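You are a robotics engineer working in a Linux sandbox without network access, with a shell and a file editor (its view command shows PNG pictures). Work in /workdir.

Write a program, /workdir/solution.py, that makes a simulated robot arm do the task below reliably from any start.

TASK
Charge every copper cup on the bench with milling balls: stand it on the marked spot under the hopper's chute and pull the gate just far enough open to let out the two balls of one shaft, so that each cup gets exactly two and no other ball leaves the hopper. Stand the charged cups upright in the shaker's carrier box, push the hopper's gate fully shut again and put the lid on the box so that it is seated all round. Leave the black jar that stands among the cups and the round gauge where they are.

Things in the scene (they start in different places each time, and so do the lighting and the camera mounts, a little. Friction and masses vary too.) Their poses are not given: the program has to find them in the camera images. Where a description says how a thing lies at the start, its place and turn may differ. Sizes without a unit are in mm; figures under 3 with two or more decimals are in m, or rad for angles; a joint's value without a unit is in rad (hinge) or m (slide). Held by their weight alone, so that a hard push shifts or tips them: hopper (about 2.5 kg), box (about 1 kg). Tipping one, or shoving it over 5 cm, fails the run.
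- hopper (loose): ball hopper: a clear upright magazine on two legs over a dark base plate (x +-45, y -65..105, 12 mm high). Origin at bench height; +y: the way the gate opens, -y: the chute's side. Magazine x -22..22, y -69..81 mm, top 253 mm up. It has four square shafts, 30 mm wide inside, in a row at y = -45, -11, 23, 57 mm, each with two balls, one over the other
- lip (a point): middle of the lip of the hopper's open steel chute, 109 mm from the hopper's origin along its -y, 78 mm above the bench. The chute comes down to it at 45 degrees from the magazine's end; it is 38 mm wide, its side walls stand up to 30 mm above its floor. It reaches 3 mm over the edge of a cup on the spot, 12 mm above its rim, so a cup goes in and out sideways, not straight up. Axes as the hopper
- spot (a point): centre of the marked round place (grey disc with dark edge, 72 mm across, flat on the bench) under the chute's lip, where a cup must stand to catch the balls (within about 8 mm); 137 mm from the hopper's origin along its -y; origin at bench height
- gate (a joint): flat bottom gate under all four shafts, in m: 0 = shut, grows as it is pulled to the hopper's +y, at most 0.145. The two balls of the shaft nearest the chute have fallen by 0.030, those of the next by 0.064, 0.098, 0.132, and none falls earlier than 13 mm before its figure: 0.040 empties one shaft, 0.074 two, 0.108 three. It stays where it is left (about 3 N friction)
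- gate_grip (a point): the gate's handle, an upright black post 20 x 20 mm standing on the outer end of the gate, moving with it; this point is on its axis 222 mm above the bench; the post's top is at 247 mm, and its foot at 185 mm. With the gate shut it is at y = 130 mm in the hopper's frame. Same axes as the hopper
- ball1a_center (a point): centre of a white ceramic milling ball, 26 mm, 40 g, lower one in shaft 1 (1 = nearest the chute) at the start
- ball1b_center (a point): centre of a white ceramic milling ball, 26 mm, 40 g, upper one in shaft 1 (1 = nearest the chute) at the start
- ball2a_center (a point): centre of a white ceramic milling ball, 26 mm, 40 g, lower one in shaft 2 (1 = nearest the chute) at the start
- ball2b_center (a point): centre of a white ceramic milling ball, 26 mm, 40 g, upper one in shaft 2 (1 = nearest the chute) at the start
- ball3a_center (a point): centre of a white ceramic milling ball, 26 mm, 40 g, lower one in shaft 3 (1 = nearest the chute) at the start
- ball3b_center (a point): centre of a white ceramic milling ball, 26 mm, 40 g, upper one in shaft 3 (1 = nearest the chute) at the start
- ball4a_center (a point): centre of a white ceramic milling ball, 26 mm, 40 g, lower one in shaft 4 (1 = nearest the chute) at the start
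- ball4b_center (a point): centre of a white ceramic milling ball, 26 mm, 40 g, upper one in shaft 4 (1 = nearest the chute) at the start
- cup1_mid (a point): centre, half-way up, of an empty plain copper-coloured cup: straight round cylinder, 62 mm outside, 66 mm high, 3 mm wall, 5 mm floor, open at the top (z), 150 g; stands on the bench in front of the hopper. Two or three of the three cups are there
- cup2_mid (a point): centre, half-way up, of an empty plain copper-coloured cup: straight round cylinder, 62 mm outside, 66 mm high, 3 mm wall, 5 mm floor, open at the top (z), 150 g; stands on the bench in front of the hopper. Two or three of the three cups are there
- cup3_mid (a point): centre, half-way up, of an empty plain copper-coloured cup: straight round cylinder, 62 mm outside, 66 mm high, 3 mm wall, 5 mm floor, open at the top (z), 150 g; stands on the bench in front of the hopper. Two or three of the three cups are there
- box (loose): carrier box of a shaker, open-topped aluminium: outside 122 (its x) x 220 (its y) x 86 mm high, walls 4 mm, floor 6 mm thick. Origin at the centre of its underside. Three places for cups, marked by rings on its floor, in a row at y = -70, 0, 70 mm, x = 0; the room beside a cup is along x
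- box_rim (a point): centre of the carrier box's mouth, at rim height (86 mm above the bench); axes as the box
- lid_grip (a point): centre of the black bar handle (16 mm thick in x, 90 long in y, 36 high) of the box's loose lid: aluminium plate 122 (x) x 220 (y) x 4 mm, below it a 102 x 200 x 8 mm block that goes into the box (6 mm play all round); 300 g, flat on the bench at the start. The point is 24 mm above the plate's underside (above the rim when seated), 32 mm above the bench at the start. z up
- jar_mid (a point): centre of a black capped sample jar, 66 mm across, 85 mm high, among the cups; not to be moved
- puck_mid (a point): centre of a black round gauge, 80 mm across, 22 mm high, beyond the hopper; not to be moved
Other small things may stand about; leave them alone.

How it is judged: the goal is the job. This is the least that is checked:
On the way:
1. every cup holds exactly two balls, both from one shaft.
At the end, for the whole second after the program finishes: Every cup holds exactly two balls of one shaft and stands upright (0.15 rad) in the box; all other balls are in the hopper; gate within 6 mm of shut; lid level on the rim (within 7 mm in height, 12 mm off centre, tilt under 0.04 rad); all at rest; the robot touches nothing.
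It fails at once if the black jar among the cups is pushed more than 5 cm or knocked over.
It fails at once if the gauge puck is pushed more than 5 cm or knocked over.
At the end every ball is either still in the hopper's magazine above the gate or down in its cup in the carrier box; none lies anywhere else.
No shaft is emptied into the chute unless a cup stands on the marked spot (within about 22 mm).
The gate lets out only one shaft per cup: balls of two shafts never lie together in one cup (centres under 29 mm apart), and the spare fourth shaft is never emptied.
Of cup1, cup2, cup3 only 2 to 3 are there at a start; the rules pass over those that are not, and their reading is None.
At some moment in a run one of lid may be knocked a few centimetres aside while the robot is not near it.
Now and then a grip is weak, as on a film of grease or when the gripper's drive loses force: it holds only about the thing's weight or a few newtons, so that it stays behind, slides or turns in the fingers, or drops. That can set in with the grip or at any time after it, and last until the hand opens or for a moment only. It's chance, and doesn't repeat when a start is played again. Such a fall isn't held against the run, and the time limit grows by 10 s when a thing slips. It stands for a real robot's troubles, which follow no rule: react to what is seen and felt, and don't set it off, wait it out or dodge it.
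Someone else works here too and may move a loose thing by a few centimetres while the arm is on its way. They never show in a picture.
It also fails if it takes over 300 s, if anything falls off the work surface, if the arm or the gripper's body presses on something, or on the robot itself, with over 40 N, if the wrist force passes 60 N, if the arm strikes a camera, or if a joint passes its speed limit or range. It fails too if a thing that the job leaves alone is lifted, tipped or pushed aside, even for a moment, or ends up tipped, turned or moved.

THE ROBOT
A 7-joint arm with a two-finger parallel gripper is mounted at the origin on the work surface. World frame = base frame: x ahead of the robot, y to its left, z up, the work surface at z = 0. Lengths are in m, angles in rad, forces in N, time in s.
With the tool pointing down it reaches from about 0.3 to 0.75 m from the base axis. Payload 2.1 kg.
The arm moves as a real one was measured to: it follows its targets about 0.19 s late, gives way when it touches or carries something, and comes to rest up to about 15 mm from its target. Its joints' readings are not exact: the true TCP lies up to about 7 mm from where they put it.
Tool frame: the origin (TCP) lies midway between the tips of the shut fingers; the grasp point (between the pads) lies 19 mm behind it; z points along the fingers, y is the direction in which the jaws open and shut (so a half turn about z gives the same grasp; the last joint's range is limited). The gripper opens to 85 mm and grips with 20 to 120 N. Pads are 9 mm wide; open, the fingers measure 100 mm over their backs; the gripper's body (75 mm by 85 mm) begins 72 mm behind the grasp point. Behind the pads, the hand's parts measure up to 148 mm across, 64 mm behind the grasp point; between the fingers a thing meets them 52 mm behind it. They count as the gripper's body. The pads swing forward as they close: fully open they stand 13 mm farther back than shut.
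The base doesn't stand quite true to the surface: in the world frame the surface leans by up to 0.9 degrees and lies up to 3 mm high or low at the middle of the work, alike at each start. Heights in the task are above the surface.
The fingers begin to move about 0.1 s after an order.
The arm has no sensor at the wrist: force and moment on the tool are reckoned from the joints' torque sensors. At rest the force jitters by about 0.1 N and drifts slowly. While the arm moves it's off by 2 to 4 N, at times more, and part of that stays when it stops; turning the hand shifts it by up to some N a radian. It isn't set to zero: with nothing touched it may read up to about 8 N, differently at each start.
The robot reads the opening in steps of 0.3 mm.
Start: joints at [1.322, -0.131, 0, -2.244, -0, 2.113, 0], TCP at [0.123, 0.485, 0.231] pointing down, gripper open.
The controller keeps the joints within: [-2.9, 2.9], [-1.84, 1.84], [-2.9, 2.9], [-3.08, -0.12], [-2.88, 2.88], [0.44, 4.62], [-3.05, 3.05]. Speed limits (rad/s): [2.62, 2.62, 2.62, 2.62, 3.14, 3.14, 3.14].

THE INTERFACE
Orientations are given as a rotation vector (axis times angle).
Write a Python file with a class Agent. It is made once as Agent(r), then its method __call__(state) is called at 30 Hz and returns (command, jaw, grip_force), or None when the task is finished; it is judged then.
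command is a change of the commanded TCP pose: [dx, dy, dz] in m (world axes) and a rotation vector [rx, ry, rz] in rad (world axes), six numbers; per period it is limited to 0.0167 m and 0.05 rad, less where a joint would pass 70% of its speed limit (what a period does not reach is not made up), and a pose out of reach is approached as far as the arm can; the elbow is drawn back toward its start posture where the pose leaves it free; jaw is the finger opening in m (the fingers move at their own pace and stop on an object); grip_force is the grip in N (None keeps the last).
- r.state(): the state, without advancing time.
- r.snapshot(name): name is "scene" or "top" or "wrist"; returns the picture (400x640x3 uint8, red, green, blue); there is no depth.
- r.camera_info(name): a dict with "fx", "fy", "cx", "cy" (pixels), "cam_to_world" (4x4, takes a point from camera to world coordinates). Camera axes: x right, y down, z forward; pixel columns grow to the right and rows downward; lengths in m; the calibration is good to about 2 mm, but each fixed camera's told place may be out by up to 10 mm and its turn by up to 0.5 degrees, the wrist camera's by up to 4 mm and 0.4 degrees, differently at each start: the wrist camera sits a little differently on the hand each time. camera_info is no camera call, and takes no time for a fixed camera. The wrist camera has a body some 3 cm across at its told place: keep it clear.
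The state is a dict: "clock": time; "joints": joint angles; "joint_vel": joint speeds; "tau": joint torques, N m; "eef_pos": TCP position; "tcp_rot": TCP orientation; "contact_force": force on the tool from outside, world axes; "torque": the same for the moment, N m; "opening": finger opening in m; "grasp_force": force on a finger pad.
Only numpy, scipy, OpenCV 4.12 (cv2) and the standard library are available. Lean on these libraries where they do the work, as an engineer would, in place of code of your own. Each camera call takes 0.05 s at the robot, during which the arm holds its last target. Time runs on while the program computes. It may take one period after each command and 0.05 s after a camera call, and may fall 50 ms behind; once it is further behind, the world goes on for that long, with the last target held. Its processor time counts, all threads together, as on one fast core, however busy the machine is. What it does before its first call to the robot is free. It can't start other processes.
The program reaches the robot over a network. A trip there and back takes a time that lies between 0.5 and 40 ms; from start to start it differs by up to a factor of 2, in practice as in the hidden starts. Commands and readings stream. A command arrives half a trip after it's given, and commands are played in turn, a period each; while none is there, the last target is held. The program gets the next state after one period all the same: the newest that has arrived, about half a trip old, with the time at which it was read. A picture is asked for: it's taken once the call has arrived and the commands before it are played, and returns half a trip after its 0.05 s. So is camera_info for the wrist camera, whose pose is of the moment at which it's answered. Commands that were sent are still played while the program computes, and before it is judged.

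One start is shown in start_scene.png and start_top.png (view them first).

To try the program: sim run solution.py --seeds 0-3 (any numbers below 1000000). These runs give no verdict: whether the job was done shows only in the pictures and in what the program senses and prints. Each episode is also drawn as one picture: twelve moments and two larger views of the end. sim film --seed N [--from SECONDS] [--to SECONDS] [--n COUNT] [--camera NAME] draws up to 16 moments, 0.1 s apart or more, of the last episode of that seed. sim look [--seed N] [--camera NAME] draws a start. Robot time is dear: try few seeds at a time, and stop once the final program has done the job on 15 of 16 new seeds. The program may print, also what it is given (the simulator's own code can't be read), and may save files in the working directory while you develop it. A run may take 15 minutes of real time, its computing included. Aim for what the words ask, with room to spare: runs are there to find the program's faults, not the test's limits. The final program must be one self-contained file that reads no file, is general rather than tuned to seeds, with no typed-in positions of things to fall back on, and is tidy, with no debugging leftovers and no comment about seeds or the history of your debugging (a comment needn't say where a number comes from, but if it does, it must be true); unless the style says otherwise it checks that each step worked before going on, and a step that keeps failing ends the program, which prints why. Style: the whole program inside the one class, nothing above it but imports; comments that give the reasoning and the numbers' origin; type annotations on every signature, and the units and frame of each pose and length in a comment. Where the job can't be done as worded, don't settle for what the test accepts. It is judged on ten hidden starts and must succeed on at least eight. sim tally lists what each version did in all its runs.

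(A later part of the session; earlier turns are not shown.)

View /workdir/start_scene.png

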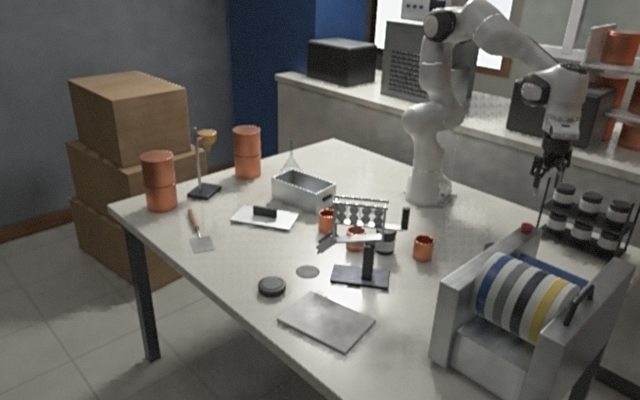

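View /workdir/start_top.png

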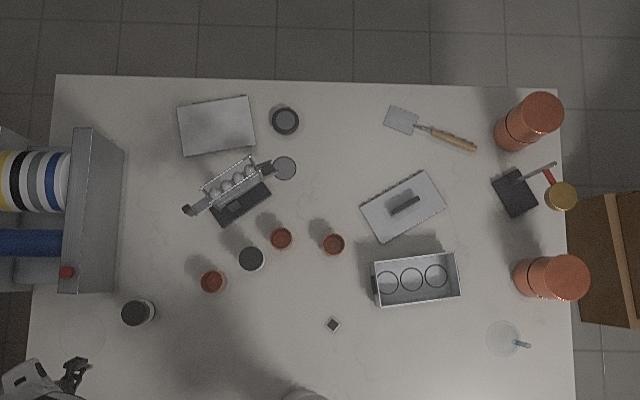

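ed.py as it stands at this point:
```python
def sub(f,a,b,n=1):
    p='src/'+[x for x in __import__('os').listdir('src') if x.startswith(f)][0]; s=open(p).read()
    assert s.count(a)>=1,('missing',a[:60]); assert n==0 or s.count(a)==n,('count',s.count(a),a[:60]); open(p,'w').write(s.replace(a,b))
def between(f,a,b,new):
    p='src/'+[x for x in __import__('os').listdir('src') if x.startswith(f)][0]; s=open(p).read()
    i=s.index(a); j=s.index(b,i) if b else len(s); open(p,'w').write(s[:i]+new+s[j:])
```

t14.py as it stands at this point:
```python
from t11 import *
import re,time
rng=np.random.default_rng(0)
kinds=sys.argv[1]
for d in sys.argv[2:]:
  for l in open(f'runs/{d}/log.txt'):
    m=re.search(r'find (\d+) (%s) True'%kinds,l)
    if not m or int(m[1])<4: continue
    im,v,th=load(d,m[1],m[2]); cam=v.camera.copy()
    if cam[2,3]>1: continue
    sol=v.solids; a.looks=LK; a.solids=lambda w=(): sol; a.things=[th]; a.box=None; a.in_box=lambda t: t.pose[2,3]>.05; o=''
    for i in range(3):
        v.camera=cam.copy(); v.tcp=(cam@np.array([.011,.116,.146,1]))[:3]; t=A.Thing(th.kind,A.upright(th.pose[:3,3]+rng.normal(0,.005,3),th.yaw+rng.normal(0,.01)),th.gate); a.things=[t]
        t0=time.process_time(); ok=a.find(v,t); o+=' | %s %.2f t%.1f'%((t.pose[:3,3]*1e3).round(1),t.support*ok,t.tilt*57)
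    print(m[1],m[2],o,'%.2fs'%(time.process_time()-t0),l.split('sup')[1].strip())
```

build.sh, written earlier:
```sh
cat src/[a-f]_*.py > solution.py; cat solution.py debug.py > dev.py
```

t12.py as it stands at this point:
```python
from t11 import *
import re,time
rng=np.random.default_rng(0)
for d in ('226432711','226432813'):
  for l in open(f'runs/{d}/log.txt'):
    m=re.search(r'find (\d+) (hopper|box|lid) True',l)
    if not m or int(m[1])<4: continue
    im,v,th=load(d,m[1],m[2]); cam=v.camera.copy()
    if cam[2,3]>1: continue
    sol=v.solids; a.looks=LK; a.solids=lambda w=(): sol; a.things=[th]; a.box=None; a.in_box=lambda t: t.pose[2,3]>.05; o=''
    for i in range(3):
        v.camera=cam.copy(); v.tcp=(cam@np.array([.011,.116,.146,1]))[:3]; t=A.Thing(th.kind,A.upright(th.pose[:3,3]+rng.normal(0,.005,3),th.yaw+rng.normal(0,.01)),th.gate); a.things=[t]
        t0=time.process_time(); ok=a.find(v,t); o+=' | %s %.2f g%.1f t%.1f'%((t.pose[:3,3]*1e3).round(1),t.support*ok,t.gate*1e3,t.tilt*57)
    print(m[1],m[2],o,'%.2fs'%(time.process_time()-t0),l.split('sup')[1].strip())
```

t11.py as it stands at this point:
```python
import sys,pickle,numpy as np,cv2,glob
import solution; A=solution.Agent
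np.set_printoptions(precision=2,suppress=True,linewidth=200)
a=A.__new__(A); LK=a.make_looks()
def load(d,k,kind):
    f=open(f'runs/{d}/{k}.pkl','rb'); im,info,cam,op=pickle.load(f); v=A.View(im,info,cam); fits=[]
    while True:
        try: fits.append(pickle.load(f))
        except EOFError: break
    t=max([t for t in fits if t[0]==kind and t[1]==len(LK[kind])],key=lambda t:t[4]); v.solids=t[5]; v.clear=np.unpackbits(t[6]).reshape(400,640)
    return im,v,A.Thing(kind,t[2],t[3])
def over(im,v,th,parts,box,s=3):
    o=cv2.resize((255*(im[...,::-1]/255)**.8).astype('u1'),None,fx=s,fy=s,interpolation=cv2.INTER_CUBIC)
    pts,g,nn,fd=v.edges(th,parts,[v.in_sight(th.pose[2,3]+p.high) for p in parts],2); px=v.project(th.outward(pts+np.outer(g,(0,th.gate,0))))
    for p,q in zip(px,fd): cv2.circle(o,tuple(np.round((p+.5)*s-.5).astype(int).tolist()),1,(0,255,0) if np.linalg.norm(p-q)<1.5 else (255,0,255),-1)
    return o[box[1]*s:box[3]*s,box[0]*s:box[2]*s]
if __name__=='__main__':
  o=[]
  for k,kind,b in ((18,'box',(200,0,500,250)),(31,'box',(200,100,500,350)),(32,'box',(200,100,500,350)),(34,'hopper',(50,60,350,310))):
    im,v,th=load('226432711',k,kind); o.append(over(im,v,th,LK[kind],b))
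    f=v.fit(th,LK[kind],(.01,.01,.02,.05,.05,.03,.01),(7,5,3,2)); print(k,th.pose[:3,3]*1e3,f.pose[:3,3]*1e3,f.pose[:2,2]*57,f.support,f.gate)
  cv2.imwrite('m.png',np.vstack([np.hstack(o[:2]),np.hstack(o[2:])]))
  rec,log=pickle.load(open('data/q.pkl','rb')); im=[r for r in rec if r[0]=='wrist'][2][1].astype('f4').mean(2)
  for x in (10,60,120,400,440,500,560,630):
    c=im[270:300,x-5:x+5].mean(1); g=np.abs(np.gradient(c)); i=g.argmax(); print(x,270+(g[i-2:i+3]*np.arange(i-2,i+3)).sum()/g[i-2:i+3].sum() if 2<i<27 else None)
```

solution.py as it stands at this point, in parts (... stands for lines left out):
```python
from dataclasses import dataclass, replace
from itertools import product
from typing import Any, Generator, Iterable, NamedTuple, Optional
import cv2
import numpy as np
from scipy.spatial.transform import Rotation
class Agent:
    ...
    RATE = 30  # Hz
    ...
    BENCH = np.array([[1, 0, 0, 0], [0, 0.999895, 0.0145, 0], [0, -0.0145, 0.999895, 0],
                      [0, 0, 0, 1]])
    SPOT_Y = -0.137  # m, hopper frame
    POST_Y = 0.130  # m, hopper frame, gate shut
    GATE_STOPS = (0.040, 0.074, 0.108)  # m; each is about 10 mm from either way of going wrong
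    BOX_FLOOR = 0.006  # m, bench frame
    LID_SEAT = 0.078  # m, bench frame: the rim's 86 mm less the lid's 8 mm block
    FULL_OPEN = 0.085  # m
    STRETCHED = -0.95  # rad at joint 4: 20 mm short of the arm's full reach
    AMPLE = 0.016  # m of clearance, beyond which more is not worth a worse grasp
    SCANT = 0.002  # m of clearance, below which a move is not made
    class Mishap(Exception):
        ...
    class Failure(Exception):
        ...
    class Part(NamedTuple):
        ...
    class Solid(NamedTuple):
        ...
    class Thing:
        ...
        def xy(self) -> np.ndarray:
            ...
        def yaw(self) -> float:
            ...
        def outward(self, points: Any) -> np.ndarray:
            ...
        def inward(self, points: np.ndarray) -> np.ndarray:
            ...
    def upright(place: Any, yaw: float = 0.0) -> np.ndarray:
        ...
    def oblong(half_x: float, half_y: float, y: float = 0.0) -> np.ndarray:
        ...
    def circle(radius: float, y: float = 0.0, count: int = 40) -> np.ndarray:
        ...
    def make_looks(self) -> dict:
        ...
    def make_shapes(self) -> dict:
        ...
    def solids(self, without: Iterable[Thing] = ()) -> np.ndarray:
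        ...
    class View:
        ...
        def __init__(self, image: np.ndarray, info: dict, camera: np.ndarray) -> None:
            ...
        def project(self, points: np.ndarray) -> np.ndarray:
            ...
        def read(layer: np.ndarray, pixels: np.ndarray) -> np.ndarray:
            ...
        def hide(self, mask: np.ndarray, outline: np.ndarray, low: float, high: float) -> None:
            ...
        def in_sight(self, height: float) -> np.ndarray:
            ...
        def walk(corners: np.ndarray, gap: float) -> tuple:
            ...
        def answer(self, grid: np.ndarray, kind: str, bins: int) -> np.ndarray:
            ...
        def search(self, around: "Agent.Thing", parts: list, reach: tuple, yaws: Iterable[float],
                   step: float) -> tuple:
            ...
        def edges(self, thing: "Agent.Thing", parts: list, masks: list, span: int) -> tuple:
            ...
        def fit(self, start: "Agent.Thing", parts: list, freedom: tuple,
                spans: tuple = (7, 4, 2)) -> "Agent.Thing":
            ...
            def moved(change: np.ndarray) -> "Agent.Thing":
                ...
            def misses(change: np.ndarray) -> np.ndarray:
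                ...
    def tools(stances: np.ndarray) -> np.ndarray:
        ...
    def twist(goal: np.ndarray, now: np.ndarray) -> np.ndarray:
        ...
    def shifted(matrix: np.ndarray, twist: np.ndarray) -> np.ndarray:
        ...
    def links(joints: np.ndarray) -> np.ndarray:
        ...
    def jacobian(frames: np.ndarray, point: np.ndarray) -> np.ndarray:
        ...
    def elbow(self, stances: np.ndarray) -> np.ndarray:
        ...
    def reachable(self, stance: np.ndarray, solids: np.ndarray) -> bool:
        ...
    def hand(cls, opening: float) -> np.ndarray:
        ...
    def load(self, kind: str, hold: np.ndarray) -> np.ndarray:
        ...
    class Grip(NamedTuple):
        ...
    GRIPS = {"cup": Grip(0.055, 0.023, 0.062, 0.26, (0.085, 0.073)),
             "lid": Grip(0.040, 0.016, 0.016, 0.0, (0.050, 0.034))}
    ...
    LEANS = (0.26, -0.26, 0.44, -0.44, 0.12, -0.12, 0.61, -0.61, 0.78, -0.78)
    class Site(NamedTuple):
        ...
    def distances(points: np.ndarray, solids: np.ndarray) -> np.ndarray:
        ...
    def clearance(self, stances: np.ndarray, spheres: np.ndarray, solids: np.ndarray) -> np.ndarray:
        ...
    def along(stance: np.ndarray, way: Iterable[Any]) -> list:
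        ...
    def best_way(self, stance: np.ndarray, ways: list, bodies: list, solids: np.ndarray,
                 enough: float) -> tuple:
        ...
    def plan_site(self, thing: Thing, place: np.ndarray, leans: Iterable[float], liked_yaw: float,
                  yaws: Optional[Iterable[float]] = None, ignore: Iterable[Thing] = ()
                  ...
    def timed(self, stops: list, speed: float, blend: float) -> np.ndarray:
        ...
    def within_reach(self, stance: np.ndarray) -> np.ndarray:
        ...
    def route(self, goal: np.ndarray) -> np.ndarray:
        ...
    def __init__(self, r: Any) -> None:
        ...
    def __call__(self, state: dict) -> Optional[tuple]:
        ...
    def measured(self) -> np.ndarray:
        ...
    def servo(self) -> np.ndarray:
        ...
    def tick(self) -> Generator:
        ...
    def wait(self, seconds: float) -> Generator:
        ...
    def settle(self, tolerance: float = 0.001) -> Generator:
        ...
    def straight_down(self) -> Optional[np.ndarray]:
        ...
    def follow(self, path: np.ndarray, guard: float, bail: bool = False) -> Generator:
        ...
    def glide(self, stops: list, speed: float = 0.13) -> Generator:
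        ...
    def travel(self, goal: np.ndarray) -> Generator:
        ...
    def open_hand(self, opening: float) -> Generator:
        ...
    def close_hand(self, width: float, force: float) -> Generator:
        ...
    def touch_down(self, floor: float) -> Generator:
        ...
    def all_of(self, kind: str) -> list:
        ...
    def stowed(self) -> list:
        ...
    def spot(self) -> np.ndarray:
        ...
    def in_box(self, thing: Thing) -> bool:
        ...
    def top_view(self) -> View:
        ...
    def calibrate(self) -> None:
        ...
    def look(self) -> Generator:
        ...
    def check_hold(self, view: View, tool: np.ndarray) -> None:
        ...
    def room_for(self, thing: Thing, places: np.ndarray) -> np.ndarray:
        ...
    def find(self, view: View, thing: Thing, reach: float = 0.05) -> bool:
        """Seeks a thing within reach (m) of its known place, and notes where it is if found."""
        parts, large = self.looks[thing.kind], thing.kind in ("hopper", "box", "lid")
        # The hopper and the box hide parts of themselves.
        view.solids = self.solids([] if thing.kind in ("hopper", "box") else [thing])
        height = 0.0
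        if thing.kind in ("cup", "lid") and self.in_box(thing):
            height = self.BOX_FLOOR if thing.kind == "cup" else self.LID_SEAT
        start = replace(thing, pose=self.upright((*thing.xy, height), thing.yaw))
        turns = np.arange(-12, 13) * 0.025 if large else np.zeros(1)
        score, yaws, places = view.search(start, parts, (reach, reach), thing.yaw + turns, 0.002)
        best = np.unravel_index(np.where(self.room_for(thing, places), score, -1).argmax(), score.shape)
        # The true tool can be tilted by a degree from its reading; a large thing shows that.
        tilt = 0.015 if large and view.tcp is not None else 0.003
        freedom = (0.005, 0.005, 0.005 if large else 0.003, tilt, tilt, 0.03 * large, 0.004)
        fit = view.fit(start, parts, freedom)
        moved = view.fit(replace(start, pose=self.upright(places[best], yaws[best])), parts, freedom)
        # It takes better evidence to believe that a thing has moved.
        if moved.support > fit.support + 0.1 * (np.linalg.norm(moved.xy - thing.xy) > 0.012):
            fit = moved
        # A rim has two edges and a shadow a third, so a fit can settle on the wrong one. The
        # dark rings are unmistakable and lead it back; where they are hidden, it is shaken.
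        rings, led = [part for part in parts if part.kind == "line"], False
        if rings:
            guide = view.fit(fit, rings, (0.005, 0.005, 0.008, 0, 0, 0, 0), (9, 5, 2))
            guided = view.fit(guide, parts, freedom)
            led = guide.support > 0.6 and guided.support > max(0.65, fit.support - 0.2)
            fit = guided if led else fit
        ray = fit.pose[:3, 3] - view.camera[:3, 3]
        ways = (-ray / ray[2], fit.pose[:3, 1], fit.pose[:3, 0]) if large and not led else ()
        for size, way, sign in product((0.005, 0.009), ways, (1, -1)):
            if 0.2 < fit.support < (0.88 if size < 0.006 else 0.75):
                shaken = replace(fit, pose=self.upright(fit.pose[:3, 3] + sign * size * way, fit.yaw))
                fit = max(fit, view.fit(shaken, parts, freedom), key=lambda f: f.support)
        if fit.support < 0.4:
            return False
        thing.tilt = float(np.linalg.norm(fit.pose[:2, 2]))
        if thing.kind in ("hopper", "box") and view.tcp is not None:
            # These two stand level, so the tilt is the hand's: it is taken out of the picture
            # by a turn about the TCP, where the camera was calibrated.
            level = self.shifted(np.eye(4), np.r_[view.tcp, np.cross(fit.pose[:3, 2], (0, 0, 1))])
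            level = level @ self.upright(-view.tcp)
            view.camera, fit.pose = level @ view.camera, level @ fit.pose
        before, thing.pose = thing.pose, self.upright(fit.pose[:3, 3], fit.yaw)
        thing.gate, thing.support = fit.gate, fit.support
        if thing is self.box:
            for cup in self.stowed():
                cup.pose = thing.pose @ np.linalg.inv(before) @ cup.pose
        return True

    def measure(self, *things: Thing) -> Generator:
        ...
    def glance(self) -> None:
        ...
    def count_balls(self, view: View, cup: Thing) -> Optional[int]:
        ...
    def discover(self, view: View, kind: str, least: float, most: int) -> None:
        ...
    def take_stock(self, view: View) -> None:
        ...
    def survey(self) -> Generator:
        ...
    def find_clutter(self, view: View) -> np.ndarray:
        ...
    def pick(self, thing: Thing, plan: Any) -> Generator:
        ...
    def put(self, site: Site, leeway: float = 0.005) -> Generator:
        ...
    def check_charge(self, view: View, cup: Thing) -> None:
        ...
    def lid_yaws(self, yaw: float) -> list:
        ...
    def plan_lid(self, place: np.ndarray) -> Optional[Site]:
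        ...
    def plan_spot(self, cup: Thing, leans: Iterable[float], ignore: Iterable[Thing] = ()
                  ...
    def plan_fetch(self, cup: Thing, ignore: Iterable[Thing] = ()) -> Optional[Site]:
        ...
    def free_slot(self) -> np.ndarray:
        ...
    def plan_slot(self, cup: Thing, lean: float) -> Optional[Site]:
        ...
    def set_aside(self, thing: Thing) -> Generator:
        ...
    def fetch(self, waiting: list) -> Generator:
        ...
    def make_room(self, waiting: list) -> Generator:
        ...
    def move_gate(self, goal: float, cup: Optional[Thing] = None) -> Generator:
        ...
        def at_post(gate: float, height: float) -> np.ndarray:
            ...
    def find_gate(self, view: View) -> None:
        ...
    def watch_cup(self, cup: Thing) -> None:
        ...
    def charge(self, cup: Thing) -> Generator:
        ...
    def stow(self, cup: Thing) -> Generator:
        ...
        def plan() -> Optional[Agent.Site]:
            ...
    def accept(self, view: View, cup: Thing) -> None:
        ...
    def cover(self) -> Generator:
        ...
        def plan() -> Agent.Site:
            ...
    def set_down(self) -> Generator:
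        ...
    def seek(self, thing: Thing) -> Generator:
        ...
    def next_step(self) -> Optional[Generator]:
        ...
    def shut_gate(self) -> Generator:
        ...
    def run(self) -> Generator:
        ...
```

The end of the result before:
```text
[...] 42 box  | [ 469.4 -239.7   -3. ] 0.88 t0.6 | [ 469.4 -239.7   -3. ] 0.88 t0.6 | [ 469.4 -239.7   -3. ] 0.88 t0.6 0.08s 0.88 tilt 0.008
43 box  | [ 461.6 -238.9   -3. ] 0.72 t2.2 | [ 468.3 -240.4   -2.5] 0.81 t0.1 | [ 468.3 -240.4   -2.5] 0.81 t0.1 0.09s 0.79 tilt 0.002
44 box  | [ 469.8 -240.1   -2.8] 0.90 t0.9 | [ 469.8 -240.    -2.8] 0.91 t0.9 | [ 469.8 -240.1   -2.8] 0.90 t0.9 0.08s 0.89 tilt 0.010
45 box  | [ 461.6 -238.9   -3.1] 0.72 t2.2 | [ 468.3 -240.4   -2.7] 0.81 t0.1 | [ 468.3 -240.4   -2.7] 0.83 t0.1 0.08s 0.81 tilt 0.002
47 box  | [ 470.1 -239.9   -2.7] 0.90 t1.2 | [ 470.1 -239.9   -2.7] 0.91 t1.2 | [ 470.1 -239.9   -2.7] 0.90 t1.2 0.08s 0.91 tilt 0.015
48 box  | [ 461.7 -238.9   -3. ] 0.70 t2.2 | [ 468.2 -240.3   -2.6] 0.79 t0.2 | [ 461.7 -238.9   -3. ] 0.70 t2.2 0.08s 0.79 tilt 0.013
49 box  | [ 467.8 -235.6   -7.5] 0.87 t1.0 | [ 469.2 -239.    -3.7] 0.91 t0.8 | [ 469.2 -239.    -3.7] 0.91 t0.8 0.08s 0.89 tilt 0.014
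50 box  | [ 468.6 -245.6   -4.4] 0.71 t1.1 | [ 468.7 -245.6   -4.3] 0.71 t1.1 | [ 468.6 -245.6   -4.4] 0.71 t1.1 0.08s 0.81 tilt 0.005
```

```bash
cd /workdir && cat > p2.py <<'E'
from ed import *
between('e','''        # A rim has two edges and a shadow a third''','''        if fit.support < 0.4:
            return False''','''        # A rim has two edges and a shadow a third, so a fit can settle on the wrong one. The
        # dark rings, which are unmistakable, lead it back; then it is shaken until it fits well.
        if rings := [part for part in parts if part.kind == "line"]:
            guide = view.fit(fit, rings, (0.005, 0.005, 0.008, 0, 0, 0, 0), (9, 5, 2))
            if guide.support > 0.6:
                guided = view.fit(guide, parts, freedom)
                fit = guided if guided.support > fit.support - 0.1 else fit
        ray = fit.pose[:3, 3] - view.camera[:3, 3]
        ways = (fit.pose[:3, 1], fit.pose[:3, 0], -ray / ray[2]) if large else ()
        for size, way, sign in product((0.004, 0.009), ways, (1, -1)):
            if 0.2 < fit.support < (0.88 if size < 0.006 else 0.78):
                shaken = replace(fit, pose=self.upright(fit.pose[:3, 3] + sign * size * way, fit.yaw))
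                shaken = view.fit(shaken, parts, freedom)
                fit = shaken if shaken.support > fit.support + 0.03 else fit
''')
E
python3 p2.py; sh build.sh; OMP_NUM_THREADS=1 python3 t14.py 'box' 226877588 226877811 226877879 226432711 226432813 | cut -c1-150
```

```text
22 box  | [ 389.9 -308.4   -8.2] 0.89 t0.7 | [ 389.9 -308.4   -8.2] 0.89 t0.7 | [ 389.8 -310.4  -11.1] 0.90 t1.0 0.08s 0.89 tilt 0.012
23 box  | [ 390.6 -308.    -7.9] 0.89 t1.2 | [ 390.6 -308.    -7.9] 0.89 t1.2 | [ 390.7 -308.    -7.9] 0.89 t1.3 0.24s 0.89 tilt 0.022
40 box  | [ 390.6 -310.3   -3.5] 0.93 t0.6 | [ 390.3 -310.6   -3.7] 0.89 t0.5 | [ 390.6 -310.    -3.3] 0.94 t0.6 0.11s 0.68 tilt 0.004
41 box  | [ 387.4 -307.    -8.6] 0.85 t0.5 | [ 387.5 -307.    -8.6] 0.85 t0.6 | [ 386.4 -305.4  -10. ] 0.86 t0.4 0.16s 0.84 tilt 0.007
43 box  | [ 390.7 -310.8   -4.8] 0.94 t0.7 | [ 391.4 -310.6   -4.7] 0.94 t1.1 | [ 390.6 -310.8   -4.8] 0.94 t0.6 0.08s 0.90 tilt 0.015
44 box  | [ 391.4 -311.5   -4.7] 0.89 t1.0 | [ 391.6 -311.6   -4.8] 0.88 t1.2 | [ 391.4 -311.5   -4.7] 0.89 t1.0 0.21s 0.77 tilt 0.019
47 box  | [ 390.4 -308.6   -9.7] 1.00 t0.5 | [ 390.7 -309.7   -3.5] 0.85 t0.4 | [ 390.4 -308.7   -9.7] 1.00 t0.5 0.08s 1.00 tilt 0.001
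48 box  | [ 389.6 -308.2   -7.1] 0.86 t1.3 | [ 389.3 -308.    -6.8] 0.79 t1.0 | [ 389.6 -308.2   -7.1] 0.86 t1.3 0.16s 0.79 tilt 0.018
70 box  | [ 389.4 -309.3   -4. ] 0.82 t0.2 | [ 387.4 -313.4    4. ] 0.66 t0.3 | [ 387.3 -312.2    3.9] 0.65 t0.3 0.21s 0.80 tilt 0.003
71 box  | [ 386.7 -310.     0.7] 0.72 t0.3 | [ 390.  -306.5   -5.4] 0.92 t1.0 | [ 386.9 -310.2    0.6] 0.70 t0.4 0.22s 0.72 tilt 0.009
79 box  | [ 393.8 -308.9    1.1] 0.87 t0.4 | [ 392.3 -309.    -1.2] 0.89 t0.3 | [ 392.4 -309.    -1.2] 0.89 t0.4 0.12s 0.92 tilt 0.001
19 box  | [ 367.  -264.5   -4.1] 0.92 t0.8 | [ 367.  -264.1   -3.8] 0.92 t0.9 | [ 366.9 -264.1   -3.8] 0.92 t0.9 0.08s 0.94 tilt 0.010
20 box  | [ 365.8 -263.2   -7.3] 0.96 t1.1 | [ 366.  -263.4   -7.7] 0.96 t1.3 | [ 366.  -263.4   -7.7] 0.96 t1.3 0.08s 0.96 tilt 0.020
35 box  | [ 365.8 -264.5   -4. ] 0.90 t0.7 | [ 365.4 -264.9   -4.1] 0.91 t0.5 | [ 365.8 -264.6   -4. ] 0.90 t0.7 0.07s 0.91 tilt 0.009
36 box  | [ 366.2 -266.1   -3.5] 0.90 t0.6 | [ 366.3 -266.1   -3.6] 0.90 t0.7 | [ 366.3 -266.1   -3.6] 0.91 t0.7 0.08s 0.90 tilt 0.011
49 box  | [ 366.4 -265.9   -3.3] 0.96 t0.4 | [ 366.1 -265.5   -3.2] 0.96 t0.2 | [ 366.2 -265.7   -3.3] 0.96 t0.3 0.13s 0.98 tilt 0.004
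23 box  | [ 469.7 -239.7    0. ] 0.93 t1.0 | [ 469.8 -241.1   -1.3] 0.94 t0.9 | [ 469.5 -239.8   -0.1] 0.94 t0.9 0.10s 0.94 tilt 0.017
24 box  | [ 468.5 -238.9   -6.6] 0.88 t1.3 | [ 468.5 -238.8   -6.6] 0.89 t1.3 | [ 468.5 -238.8   -6.6] 0.89 t1.3 0.08s 0.88 tilt 0.022
39 box  | [ 468.4 -240.2   -2. ] 0.88 t1.1 | [ 467.6 -240.3   -2.3] 0.86 t0.6 | [ 467.6 -239.3   -1.8] 0.88 t0.6 0.16s 0.88 tilt 0.014
40 box  | [ 467.3 -239.3   -5.2] 0.89 t0.8 | [ 467.3 -239.3   -5.2] 0.89 t0.8 | [ 467.2 -239.3   -5.1] 0.89 t0.8 0.11s 0.88 tilt 0.014
42 box  | [ 469.4 -239.7   -3. ] 0.87 t0.6 | [ 469.4 -239.7   -3. ] 0.88 t0.6 | [ 469.4 -239.7   -3. ] 0.88 t0.6 0.16s 0.88 tilt 0.008
43 box  | [ 468.3 -240.4   -2.5] 0.81 t0.1 | [ 468.2 -239.8   -4.8] 0.95 t0.5 | [ 468.1 -240.4   -2.5] 0.79 t0.2 0.15s 0.79 tilt 0.002
44 box  | [ 469.8 -240.    -2.8] 0.90 t0.9 | [ 469.8 -240.    -2.8] 0.90 t0.9 | [ 469.7 -240.1   -2.8] 0.90 t0.8 0.08s 0.89 tilt 0.010
45 box  | [ 468.  -239.8   -4.7] 0.97 t0.5 | [ 468.  -239.8   -4.7] 0.97 t0.5 | [ 468.  -239.8   -4.7] 0.97 t0.5 0.14s 0.81 tilt 0.002
47 box  | [ 470.1 -239.9   -2.7] 0.90 t1.2 | [ 470.1 -239.9   -2.7] 0.90 t1.2 | [ 470.1 -239.9   -2.7] 0.90 t1.2 0.08s 0.91 tilt 0.015
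48 box  | [ 468.2 -240.4   -2.5] 0.77 t0.2 | [ 468.3 -240.4   -2.6] 0.80 t0.1 | [ 468.3 -240.4   -2.6] 0.80 t0.1 0.15s 0.79 tilt 0.013
49 box  | [ 469.2 -239.    -3.7] 0.89 t0.8 | [ 469.2 -239.    -3.7] 0.89 t0.8 | [ 469.2 -239.1   -3.7] 0.91 t0.8 0.08s 0.89 tilt 0.014
50 box  | [ 468.8 -241.    -2.2] 0.82 t0.3 | [ 468.8 -241.    -2.2] 0.80 t0.3 | [ 468.8 -241.    -2.2] 0.82 t0.3 0.15s 0.81 tilt 0.005
52 box  | [ 470.  -240.1   -2.7] 0.90 t0.9 | [ 469.9 -240.1   -2.8] 0.89 t0.9 | [ 469.9 -240.1   -2.8] 0.90 t0.9 0.08s 0.89 tilt 0.011
53 box  | [ 468.2 -239.8   -4.8] 0.98 t0.5 | [ 465.  -239.7    3.1] 0.79 t0.8 | [ 468.4 -240.4   -2.7] 0.83 t0.1 0.15s 0.97 tilt 0.009
54 box  | [ 469.9 -239.9   -2.9] 0.92 t1.2 | [ 469.9 -239.9   -2.8] 0.92 t1.2 | [ 469.9 -239.9   -2.8] 0.92 t1.2 0.08s 0.91 tilt 0.015
55 box  | [ 468.2 -240.    -4.8] 0.89 t0.5 | [ 468.1 -240.    -3.5] 0.82 t0.4 | [ 468.1 -240.4   -2.5] 0.80 t0.2 0.15s 0.81 tilt 0.003
57 box  | [ 469.8 -239.9   -2.9] 0.89 t1.1 | [ 469.9 -239.9   -2.9] 0.89 t1.1 | [ 469.8 -239.9   -2.9] 0.89 t1.1 0.08s 0.89 tilt 0.014
58 box  | [ 468.3 -240.5   -2.5] 0.81 t0.1 | [ 468.3 -240.5   -2.5] 0.81 t0.1 | [ 468.2 -240.5   -2.5] 0.81 t0.1 0.15s 0.81 tilt 0.015
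59 box  | [ 468.5 -236.8   -7.1] 0.81 t0.5 | [ 469.3 -238.8   -3.6] 0.87 t0.7 | [ 469.3 -238.8   -3.6] 0.87 t0.7 0.16s 0.82 tilt 0.009
62 box  | [ 468.1 -239.8   -2.1] 0.94 t0.7 | [ 468.1 -239.8   -2.1] 0.94 t0.7 | [ 468.1 -239.8   -2.1] 0.94 t0.7 0.07s 0.94 tilt 0.013
63 box  | [ 468.3 -239.9   -5.2] 0.87 t1.0 | [ 468.1 -239.8   -5.2] 0.87 t0.9 | [ 468.7 -240.    -5.3] 0.87 t1.3 0.16s 0.87 tilt 0.016
78 box  | [ 467.7 -239.4   -0.5] 0.92 t0.3 | [ 467.6 -239.4   -0.5] 0.92 t0.4 | [ 467.7 -239.4   -0.4] 0.92 t0.3 0.14s 0.92 tilt 0.005
79 box  | [ 467.7 -238.5   -5.1] 0.91 t0.6 | [ 467.5 -238.4   -5.1] 0.88 t0.5 | [ 468.4 -238.2   -5. ] 0.96 t1.2 0.14s 0.75 tilt 0.011
87 box  | [ 471.7 -239.5    0.2] 0.95 t0.1 | [ 471.6 -239.6    0.3] 0.95 t0.0 | [ 471.1 -239.3   -0.8] 0.92 t0.1 0.10s 0.95 tilt 0.001
18 box  | [ 356.1 -321.5   -6.3] 0.90 t1.2 | [ 356.5 -321.1   -6. ] 0.89 t1.4 | [ 356.6 -321.1   -6. ] 0.89 t1.4 0.08s [0.08, 0.58]
19 box  | [ 349.7 -319.8  -10.1] 0.83 t1.5 | [ 352.9 -319.8  -10.2] 0.93 t1.2 | [ 354.3 -319.6   -9.8] 0.99 t1.3 0.10s [0.58, 0.75]
31 box  | [ 356.8 -321.4   -1.9] 0.90 t1.0 | [ 355.7 -320.7   -4.2] 0.88 t0.8 | [ 355.7 -320.8   -4.1] 0.88 t0.8 0.08s [0.46, 0.85]
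32 box  | [ 354.6 -318.5   -6.6] 0.88 t1.1 | [ 351.7 -316.3   -9.9] 0.90 t0.6 | [ 351.7 -316.2   -9.9] 0.90 t0.6 0.14s [0.53, 0.6]
40 box  | [ 356.2 -321.1   -3.7] 0.87 t0.3 | [ 356.2 -321.    -3.7] 0.87 t0.3 | [ 356.2 -320.9   -3.7] 0.87 t0.3 0.14s [0.45, 0.74]
41 box  | [ 352.5 -324.6    6.9] 0.58 t0.8 | [ 353.8 -321.7   -0. ] 0.53 t1.4 | [ 353.8 -321.7   -0.1] 0.55 t1.4 0.21s [0.4, 0.5]
15 box  | [ 366.4 -264.3   -3.2] 0.96 t0.9 | [ 362.4 -266.    -9. ] 1.00 t0.6 | [ 366.5 -264.4   -3.3] 0.96 t0.9 0.08s [0.26, 0.89]
16 box  | [ 365.9 -263.3   -7.8] 0.97 t1.3 | [ 365.9 -263.3   -7.8] 0.97 t1.3 | [ 365.9 -263.3   -7.8] 0.97 t1.3 0.07s [0.56, 0.8]
26 box  | [ 365.4 -265.6   -1.8] 0.90 t0.4 | [ 365.1 -266.    -1.9] 0.91 t0.2 | [ 365.4 -265.6   -1.8] 0.90 t0.4 0.08s [0.57, 0.88]
27 box  | [ 365.9 -266.1   -3.5] 0.91 t0.5 | [ 365.9 -266.1   -3.5] 0.90 t0.5 | [ 365.9 -266.1   -3.5] 0.90 t0.5 0.07s [0.98, 0.81]
```

```bash
cd /workdir && cat > p3.py <<'E'
from ed import *
sub('e','''        fit = view.fit(start, parts, freedom)
''','''        fit = view.fit(thing if abs(thing.pose[2, 3] - height) < 0.012 else start, parts, freedom)
''')
E
python3 p3.py; sh build.sh
cat > t15.py <<'E'
from t11 import *
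import re,time
rng=np.random.default_rng(0)
for d in sys.argv[1:]:
  for l in open(f'runs/{d}/log.txt'):
    m=re.search(r'VIEW (\d+) \[(.*)\]',l)
    if m: k=m[1]; st=np.array(m[2].split(),float)
    if ' hold ' not in l: continue
    f=open(f'runs/{d}/{k}.pkl','rb'); im,info,cam,op=pickle.load(f); t=pickle.load(f); o=''
    tool=A.tools(st)[0]; kind=t[0]; h=np.array(re.search(r'\[(.*?)\]',l)[1].split(),float)/1e3
    for i in range(3):
        v=A.View(im,info,cam); v.clear=np.unpackbits(t[6]).reshape(400,640).copy(); a.looks=LK
        th=A.Thing(kind,np.eye(4)); a.held=th; a.lid=th if kind=='lid' else None
        P=t[2].copy(); P[:3,3]+=tool[:3,0]*rng.normal(0,.002)+(0,0,rng.normal(.002,.002)); a.hold=np.linalg.inv(tool)@P
        t0=time.process_time()
        try: a.check_hold(v,tool)
        except A.Mishap: pass
        o+=' | %s %.2f'%(((a.hold@(0,0,A.GRIPS[kind].height,1))[:3]*1e3).round(1),th.support)
    print(k,kind,o,'%.2fs'%(time.process_time()-t0),l.split('hold')[1][:32].strip())
E
OMP_NUM_THREADS=1 python3 t15.py 226877588 226877811 226432813
```

```text
6 cup  | [ -4.1  -0.6 -22. ] 1.00 | [ -4.1  -0.6 -22. ] 1.00 | [ -4.1  -0.6 -22.1] 1.00 0.01s [ -2.4  -0.  -19.6] sup 0.50 ti
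7 cup  | [ -4.2  -0.1 -21.5] 0.99 | [ -4.3  -0.1 -21.6] 0.99 | [ -4.3  -0.1 -21.6] 0.99 0.01s [ -3.8  -0.  -21.3] sup 0.99 ti
10 cup  | [ -0.8  -0.5 -22.8] 1.00 | [ -0.8  -0.5 -22.8] 0.98 | [ -0.8  -0.5 -22.8] 1.00 0.01s [ -1.4   0.  -21.7] sup 1.00 ti
11 cup  | [ -2.4  -1.5 -22. ] 0.98 | [ -2.4  -1.5 -22. ] 0.98 | [ -2.4  -1.5 -22. ] 0.98 0.01s [ -1.3   0.  -21.6] sup 0.98 ti
12 cup  | [  1.4   1.4 -18.3] 1.00 | [  1.4   1.4 -18.4] 1.00 | [  1.3   1.4 -18.4] 1.00 0.01s [ -1.2   0.1 -21.3] sup 1.00 ti
20 cup  | [ -3.   -0.  -21.7] 1.00 | [ -2.9  -0.  -21.7] 1.00 | [ -2.9  -0.  -21.7] 1.00 0.01s [ -3.   -0.1 -20.2] sup 1.00 ti
21 cup  | [ -2.8  -0.4 -20. ] 1.00 | [ -2.8  -0.3 -20.1] 1.00 | [ -2.8  -0.3 -20.1] 1.00 0.01s [ -2.9  -0.1 -20. ] sup 1.00 ti
22 cup  | [ -3.   -0.9 -21. ] 1.00 | [ -3.   -0.9 -21. ] 1.00 | [ -3.   -0.9 -21.1] 1.00 0.01s [ -2.9  -0.3 -20.4] sup 1.00 ti
26 cup  | [ -0.7  -0.3 -22. ] 1.00 | [ -0.7  -0.3 -22. ] 1.00 | [ -0.7  -0.3 -22. ] 1.00 0.01s [ -1.5   0.1 -21. ] sup 1.00 ti
27 cup  | [ -2.6   0.1 -21. ] 1.00 | [ -2.5   0.1 -20.9] 1.00 | [ -2.6   0.1 -21. ] 1.00 0.01s [ -1.6   0.1 -21. ] sup 1.00 ti
28 cup  | [  0.9  -0.5 -17.7] 1.00 | [  0.9  -0.5 -17.7] 1.00 | [  0.9  -0.5 -17.7] 1.00 0.01s [ -1.5   0.1 -20.8] sup 1.00 ti
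38 cup  | [ -1.6   0.2 -22.7] 1.00 | [ -1.5   0.2 -22.6] 1.00 | [ -1.6   0.2 -22.7] 1.00 0.01s [ -1.5   0.1 -21. ] sup 1.00 ti
39 cup  | [ -1.6  -0.6 -21.4] 1.00 | [ -1.6  -0.6 -21.4] 1.00 | [ -1.7  -0.6 -21.5] 1.00 0.01s [ -1.4   0.1 -20.9] sup 1.00 ti
40 cup  | [ -2.1   0.5 -20.1] 0.93 | [ -2.    0.5 -20. ] 0.93 | [ -2.    0.5 -20. ] 0.93 0.01s [ -1.4  -0.  -21.2] sup 0.93 ti
45 cup  | [  1.2   0.9 -21.6] 0.87 | [  1.3   0.9 -21.5] 0.94 | [  1.3   0.9 -21.6] 0.93 0.01s [  0.8   0.1 -20.5] sup 0.89 ti
46 cup  | [  0.4   1.1 -20.1] 1.00 | [  0.5   1.  -19.9] 0.98 | [  0.4   1.1 -20. ] 1.00 0.01s [  0.8   0.2 -20.4] sup 0.98 ti
47 cup  | [  0.1  -0.4 -19.9] 0.94 | [  0.1  -0.4 -19.9] 0.94 | [  0.1  -0.4 -19.9] 0.96 0.01s [  1.2   0.  -20.3] sup 0.96 ti
51 cup  | [ -1.1  -1.1 -22.8] 1.00 | [ -1.1  -1.1 -22.8] 1.00 | [ -1.1  -1.1 -22.9] 1.00 0.01s [ -2.    0.4 -21.8] sup 1.00 ti
52 cup  | [ -2.    0.5 -19.4] 1.00 | [ -2.    0.5 -19.4] 1.00 | [ -1.9   0.5 -19.4] 1.00 0.01s [ -3.    0.2 -20. ] sup 1.00 ti
55 cup  | [ -2.6  -0.7 -22.4] 1.00 | [ -2.6  -0.7 -22.4] 1.00 | [ -2.6  -0.6 -22.5] 1.00 0.01s [ -2.5   0.2 -20.9] sup 1.00 ti
56 cup  | [ -3.    1.3 -19.7] 1.00 | [ -3.    1.3 -19.7] 1.00 | [ -3.    1.3 -19.7] 1.00 0.01s [ -2.4   0.2 -20.8] sup 1.00 ti
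57 cup  | [ -2.7  -1.1 -19.1] 1.00 | [ -2.7  -1.1 -19. ] 1.00 | [ -2.7  -1.1 -19.1] 1.00 0.01s [ -2.4   0.2 -20.6] sup 1.00 ti
65 cup  | [ -7.7   0.5 -20.5] 1.00 | [ -7.7   0.5 -20.5] 1.00 | [ -7.7   0.5 -20.5] 1.00 0.01s [  0.6   0.  -22.4] sup 0.14 ti
68 cup  | [ -1.3  -0.9 -22.6] 1.00 | [ -1.2  -0.9 -22.5] 1.00 | [ -1.2  -0.9 -22.5] 1.00 0.01s [ -1.1   0.2 -21.7] sup 1.00 ti
69 cup  | [ -1.6  -0.6 -21.4] 1.00 | [ -1.6  -0.7 -21.5] 1.00 | [ -1.6  -0.6 -21.5] 1.00 0.01s [ -1.1   0.2 -21.7] sup 1.00 ti
70 cup  | [ -2.2   0.6 -20.9] 0.82 | [ -2.2   0.6 -20.9] 0.82 | [ -2.1   0.6 -20.9] 0.82 0.01s [ -1.    0.1 -22. ] sup 0.82 ti
77 lid  | [  2.3  -0.2 -15.6] 0.88 | [  2.3  -0.2 -15.5] 0.88 | [  2.3  -0.2 -15.6] 0.88 0.01s [  2.8  -0.2 -14.7] sup 0.71 ti
78 lid  | [  3.2  -0.5 -13.3] 0.82 | [  3.   -0.5 -13.2] 0.92 | [  3.1  -0.5 -13.3] 0.93 0.01s [  3.6  -0.2 -14.4] sup 0.69 ti
79 lid  | [  5.6  -0.  -14.8] 0.81 | [  4.4  -0.  -14.8] 0.92 | [  4.4  -0.  -14.8] 0.92 0.02s [  3.9   0.  -15. ] sup 0.68 ti
6 cup  | [ -2.1  -1.9 -21. ] 0.84 | [ -2.2  -1.8 -21.2] 0.81 | [ -2.3  -1.8 -21.2] 0.81 0.01s [ -1.9   0.1 -19.8] sup 0.81 ti
7 cup  | [ -1.6   1.5 -18.5] 0.92 | [ -1.6   1.5 -18.5] 0.92 | [ -1.6   1.5 -18.5] 0.90 0.01s [ -1.9   0.2 -19.8] sup 0.85 ti
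8 cup  | [ -0.1  -1.  -19.7] 0.98 | [ -0.1  -1.  -19.6] 0.99 | [ -0.2  -1.  -19.7] 0.96 0.01s [ -1.9   0.2 -19.8] sup 0.96 ti
17 cup  | [ -0.9  -0.5 -21.5] 0.82 | [ -0.9  -0.5 -21.6] 0.84 | [ -0.8  -0.5 -21.4] 0.82 0.03s [ -1.8   0.3 -19.7] sup 0.79 ti
18 cup  | [ -1.1   1.9 -18.1] 0.83 | [ -1.1   1.9 -18.1] 0.83 | [ -1.2   1.9 -18.1] 0.80 0.01s [ -1.7   0.3 -19.6] sup 0.80 ti
19 cup  | [ -1.8   0.7 -19.2] 0.83 | [ -1.9   0.7 -19.2] 0.83 | [ -1.8   0.7 -19.2] 0.85 0.02s [ -1.9   0.3 -19.8] sup 0.81 ti
23 cup  | [ -2.3  -2.6 -21.7] 0.81 | [ -2.2  -2.7 -21.6] 0.81 | [ -2.2  -2.7 -21.6] 0.81 0.01s [ -2.2  -0.4 -20.7] sup 0.79 ti
24 cup  | [ -2.    0.2 -19.6] 0.81 | [ -2.    0.2 -19.6] 0.81 | [ -2.    0.1 -19.5] 0.81 0.01s [ -2.2  -0.4 -20.7] sup 0.81 ti
25 cup  | [ -2.   -1.9 -17.2] 0.80 | [ -2.   -1.9 -17.3] 0.80 | [ -1.9  -1.9 -17.2] 0.81 0.01s [ -2.1  -0.4 -20.5] sup 0.80 ti
33 cup  | [  0.2  -1.3 -21.8] 0.82 | [  0.2  -1.3 -21.8] 0.82 | [  0.2  -1.3 -22. ] 0.82 0.05s [ -0.3  -0.2 -20.5] sup 0.76 ti
34 cup  | [ -1.1   0.9 -19.9] 0.80 | [ -1.    0.9 -19.9] 0.80 | [ -1.    0.9 -19.8] 0.80 0.03s [ -0.3  -0.2 -20.4] sup 0.77 ti
35 cup  | [ -0.5   1.7 -21.2] 0.78 | [ -0.5   1.7 -21.2] 0.77 | [ -0.4   1.7 -21.1] 0.77 0.14s [ -0.4  -0.1 -20.8] sup 0.73 ti
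43 lid  | [ -6.4  -0.1 -16.3] 0.71 | [ -6.9  -0.2 -15.5] 0.62 | [ -5.7  -0.2 -14.8] 0.75 0.17s [ -0.    0.  -15.5] sup 0.26 ti
47 lid  | [ -0.1  -1.  -12.6] 0.81 | [ -0.1  -0.9 -13.1] 0.82 | [  0.2  -1.  -12.4] 0.79 0.17s [  2.6  -0.4 -12.1] sup 0.72 ti
48 lid  | [  0.8  -1.2 -12.8] 0.78 | [  0.8  -1.2 -12.8] 0.78 | [  0.8  -1.2 -12.8] 0.78 0.18s [  1.9  -0.3 -12.3] sup 0.71 ti
49 lid  | [ -1.9  -0.4 -13.4] 0.81 | [ -1.9  -0.5 -13.2] 0.82 | [ -1.9  -0.5 -13.1] 0.84 0.12s [  1.9  -0.2 -13. ] sup 0.66 ti
6 cup  | [  0.1   1.2 -18.8] 0.83 | [  0.3   1.1 -18.5] 0.82 | [  0.2   1.2 -18.6] 0.80 0.07s [ -1.    0.1 -20. ] sup 0.74 ti
7 cup  | [  0.5  -0.7 -20. ] 0.82 | [  0.6  -0.8 -19.8] 0.79 | [  0.5  -0.7 -20. ] 0.82 0.02s [ -1.    0.2 -19.9] sup 0.77 ti
14 cup  | [  3.3   0.5 -19.1] 0.64 | [  2.9   0.5 -19.6] 0.63 | [  3.1   0.5 -19.3] 0.64 0.10s [  3.7  -0.2 -20.7] sup 0.61 ti
15 cup  | [  2.8  -0.4 -22. ] 0.65 | [  3.2  -0.5 -21.5] 0.65 | [  3.3  -0.5 -21.5] 0.66 0.11s [  3.5  -0.2 -20.9] sup 0.64 ti
18 cup  | [ -1.9  -1.  -17.5] 0.81 | [ -1.9  -1.  -17.6] 0.81 | [ -1.9  -1.  -17.6] 0.81 0.05s [ -2.   -0.4 -20.5] sup 0.79 ti
25 cup  | [  3.1   0.4 -21. ] 0.70 | [  3.1   0.4 -21. ] 0.70 | [  3.3   0.4 -20.7] 0.70 0.08s [  3.   -0.  -21.2] sup 0.67 ti
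26 cup  | [  3.    2.  -19.8] 0.67 | [  2.9   2.1 -19.9] 0.67 | [  2.9   2.  -19.8] 0.67 0.08s [  2.8   0.1 -21.5] sup 0.62 ti
31 lid  | [  3.5   0.4 -11.5] 0.84 | [  3.4   0.4 -11.7] 0.84 | [  2.4   0.4 -11.2] 0.81 0.01s [  1.8  -0.4 -10.2] sup 0.72 ti
32 lid  | [  2.3  -1.  -11.7] 0.87 | [  5.2  -1.2 -10.4] 0.83 | [  2.3  -1.  -11.7] 0.86 0.02s [ 0.1 -1.4  1.8] sup 0.56 tilt
33 lid  | [  3.3  -1.2 -11.1] 0.84 | [ 5.2 -1.4 -9.9] 0.89 | [ 5.3 -1.5 -9.5] 0.90 0.01s [ 0.  -1.5  1.9] sup 0.57 tilt
34 lid  | [  5.1  -1.2 -10.2] 0.92 | [  4.9  -1.1 -10.6] 0.90 | [  5.   -1.1 -10.3] 0.92 0.01s [-1.  -2.   7.6] sup 0.61 tilt
35 lid  | [ 3.  -0.5  1.5] 0.81 | [ 4.3 -0.7  4.2] 0.78 | [ 4.3 -0.7  4.1] 0.78 0.17s [-1.1 -2.1  8.1] sup 0.57 tilt
```

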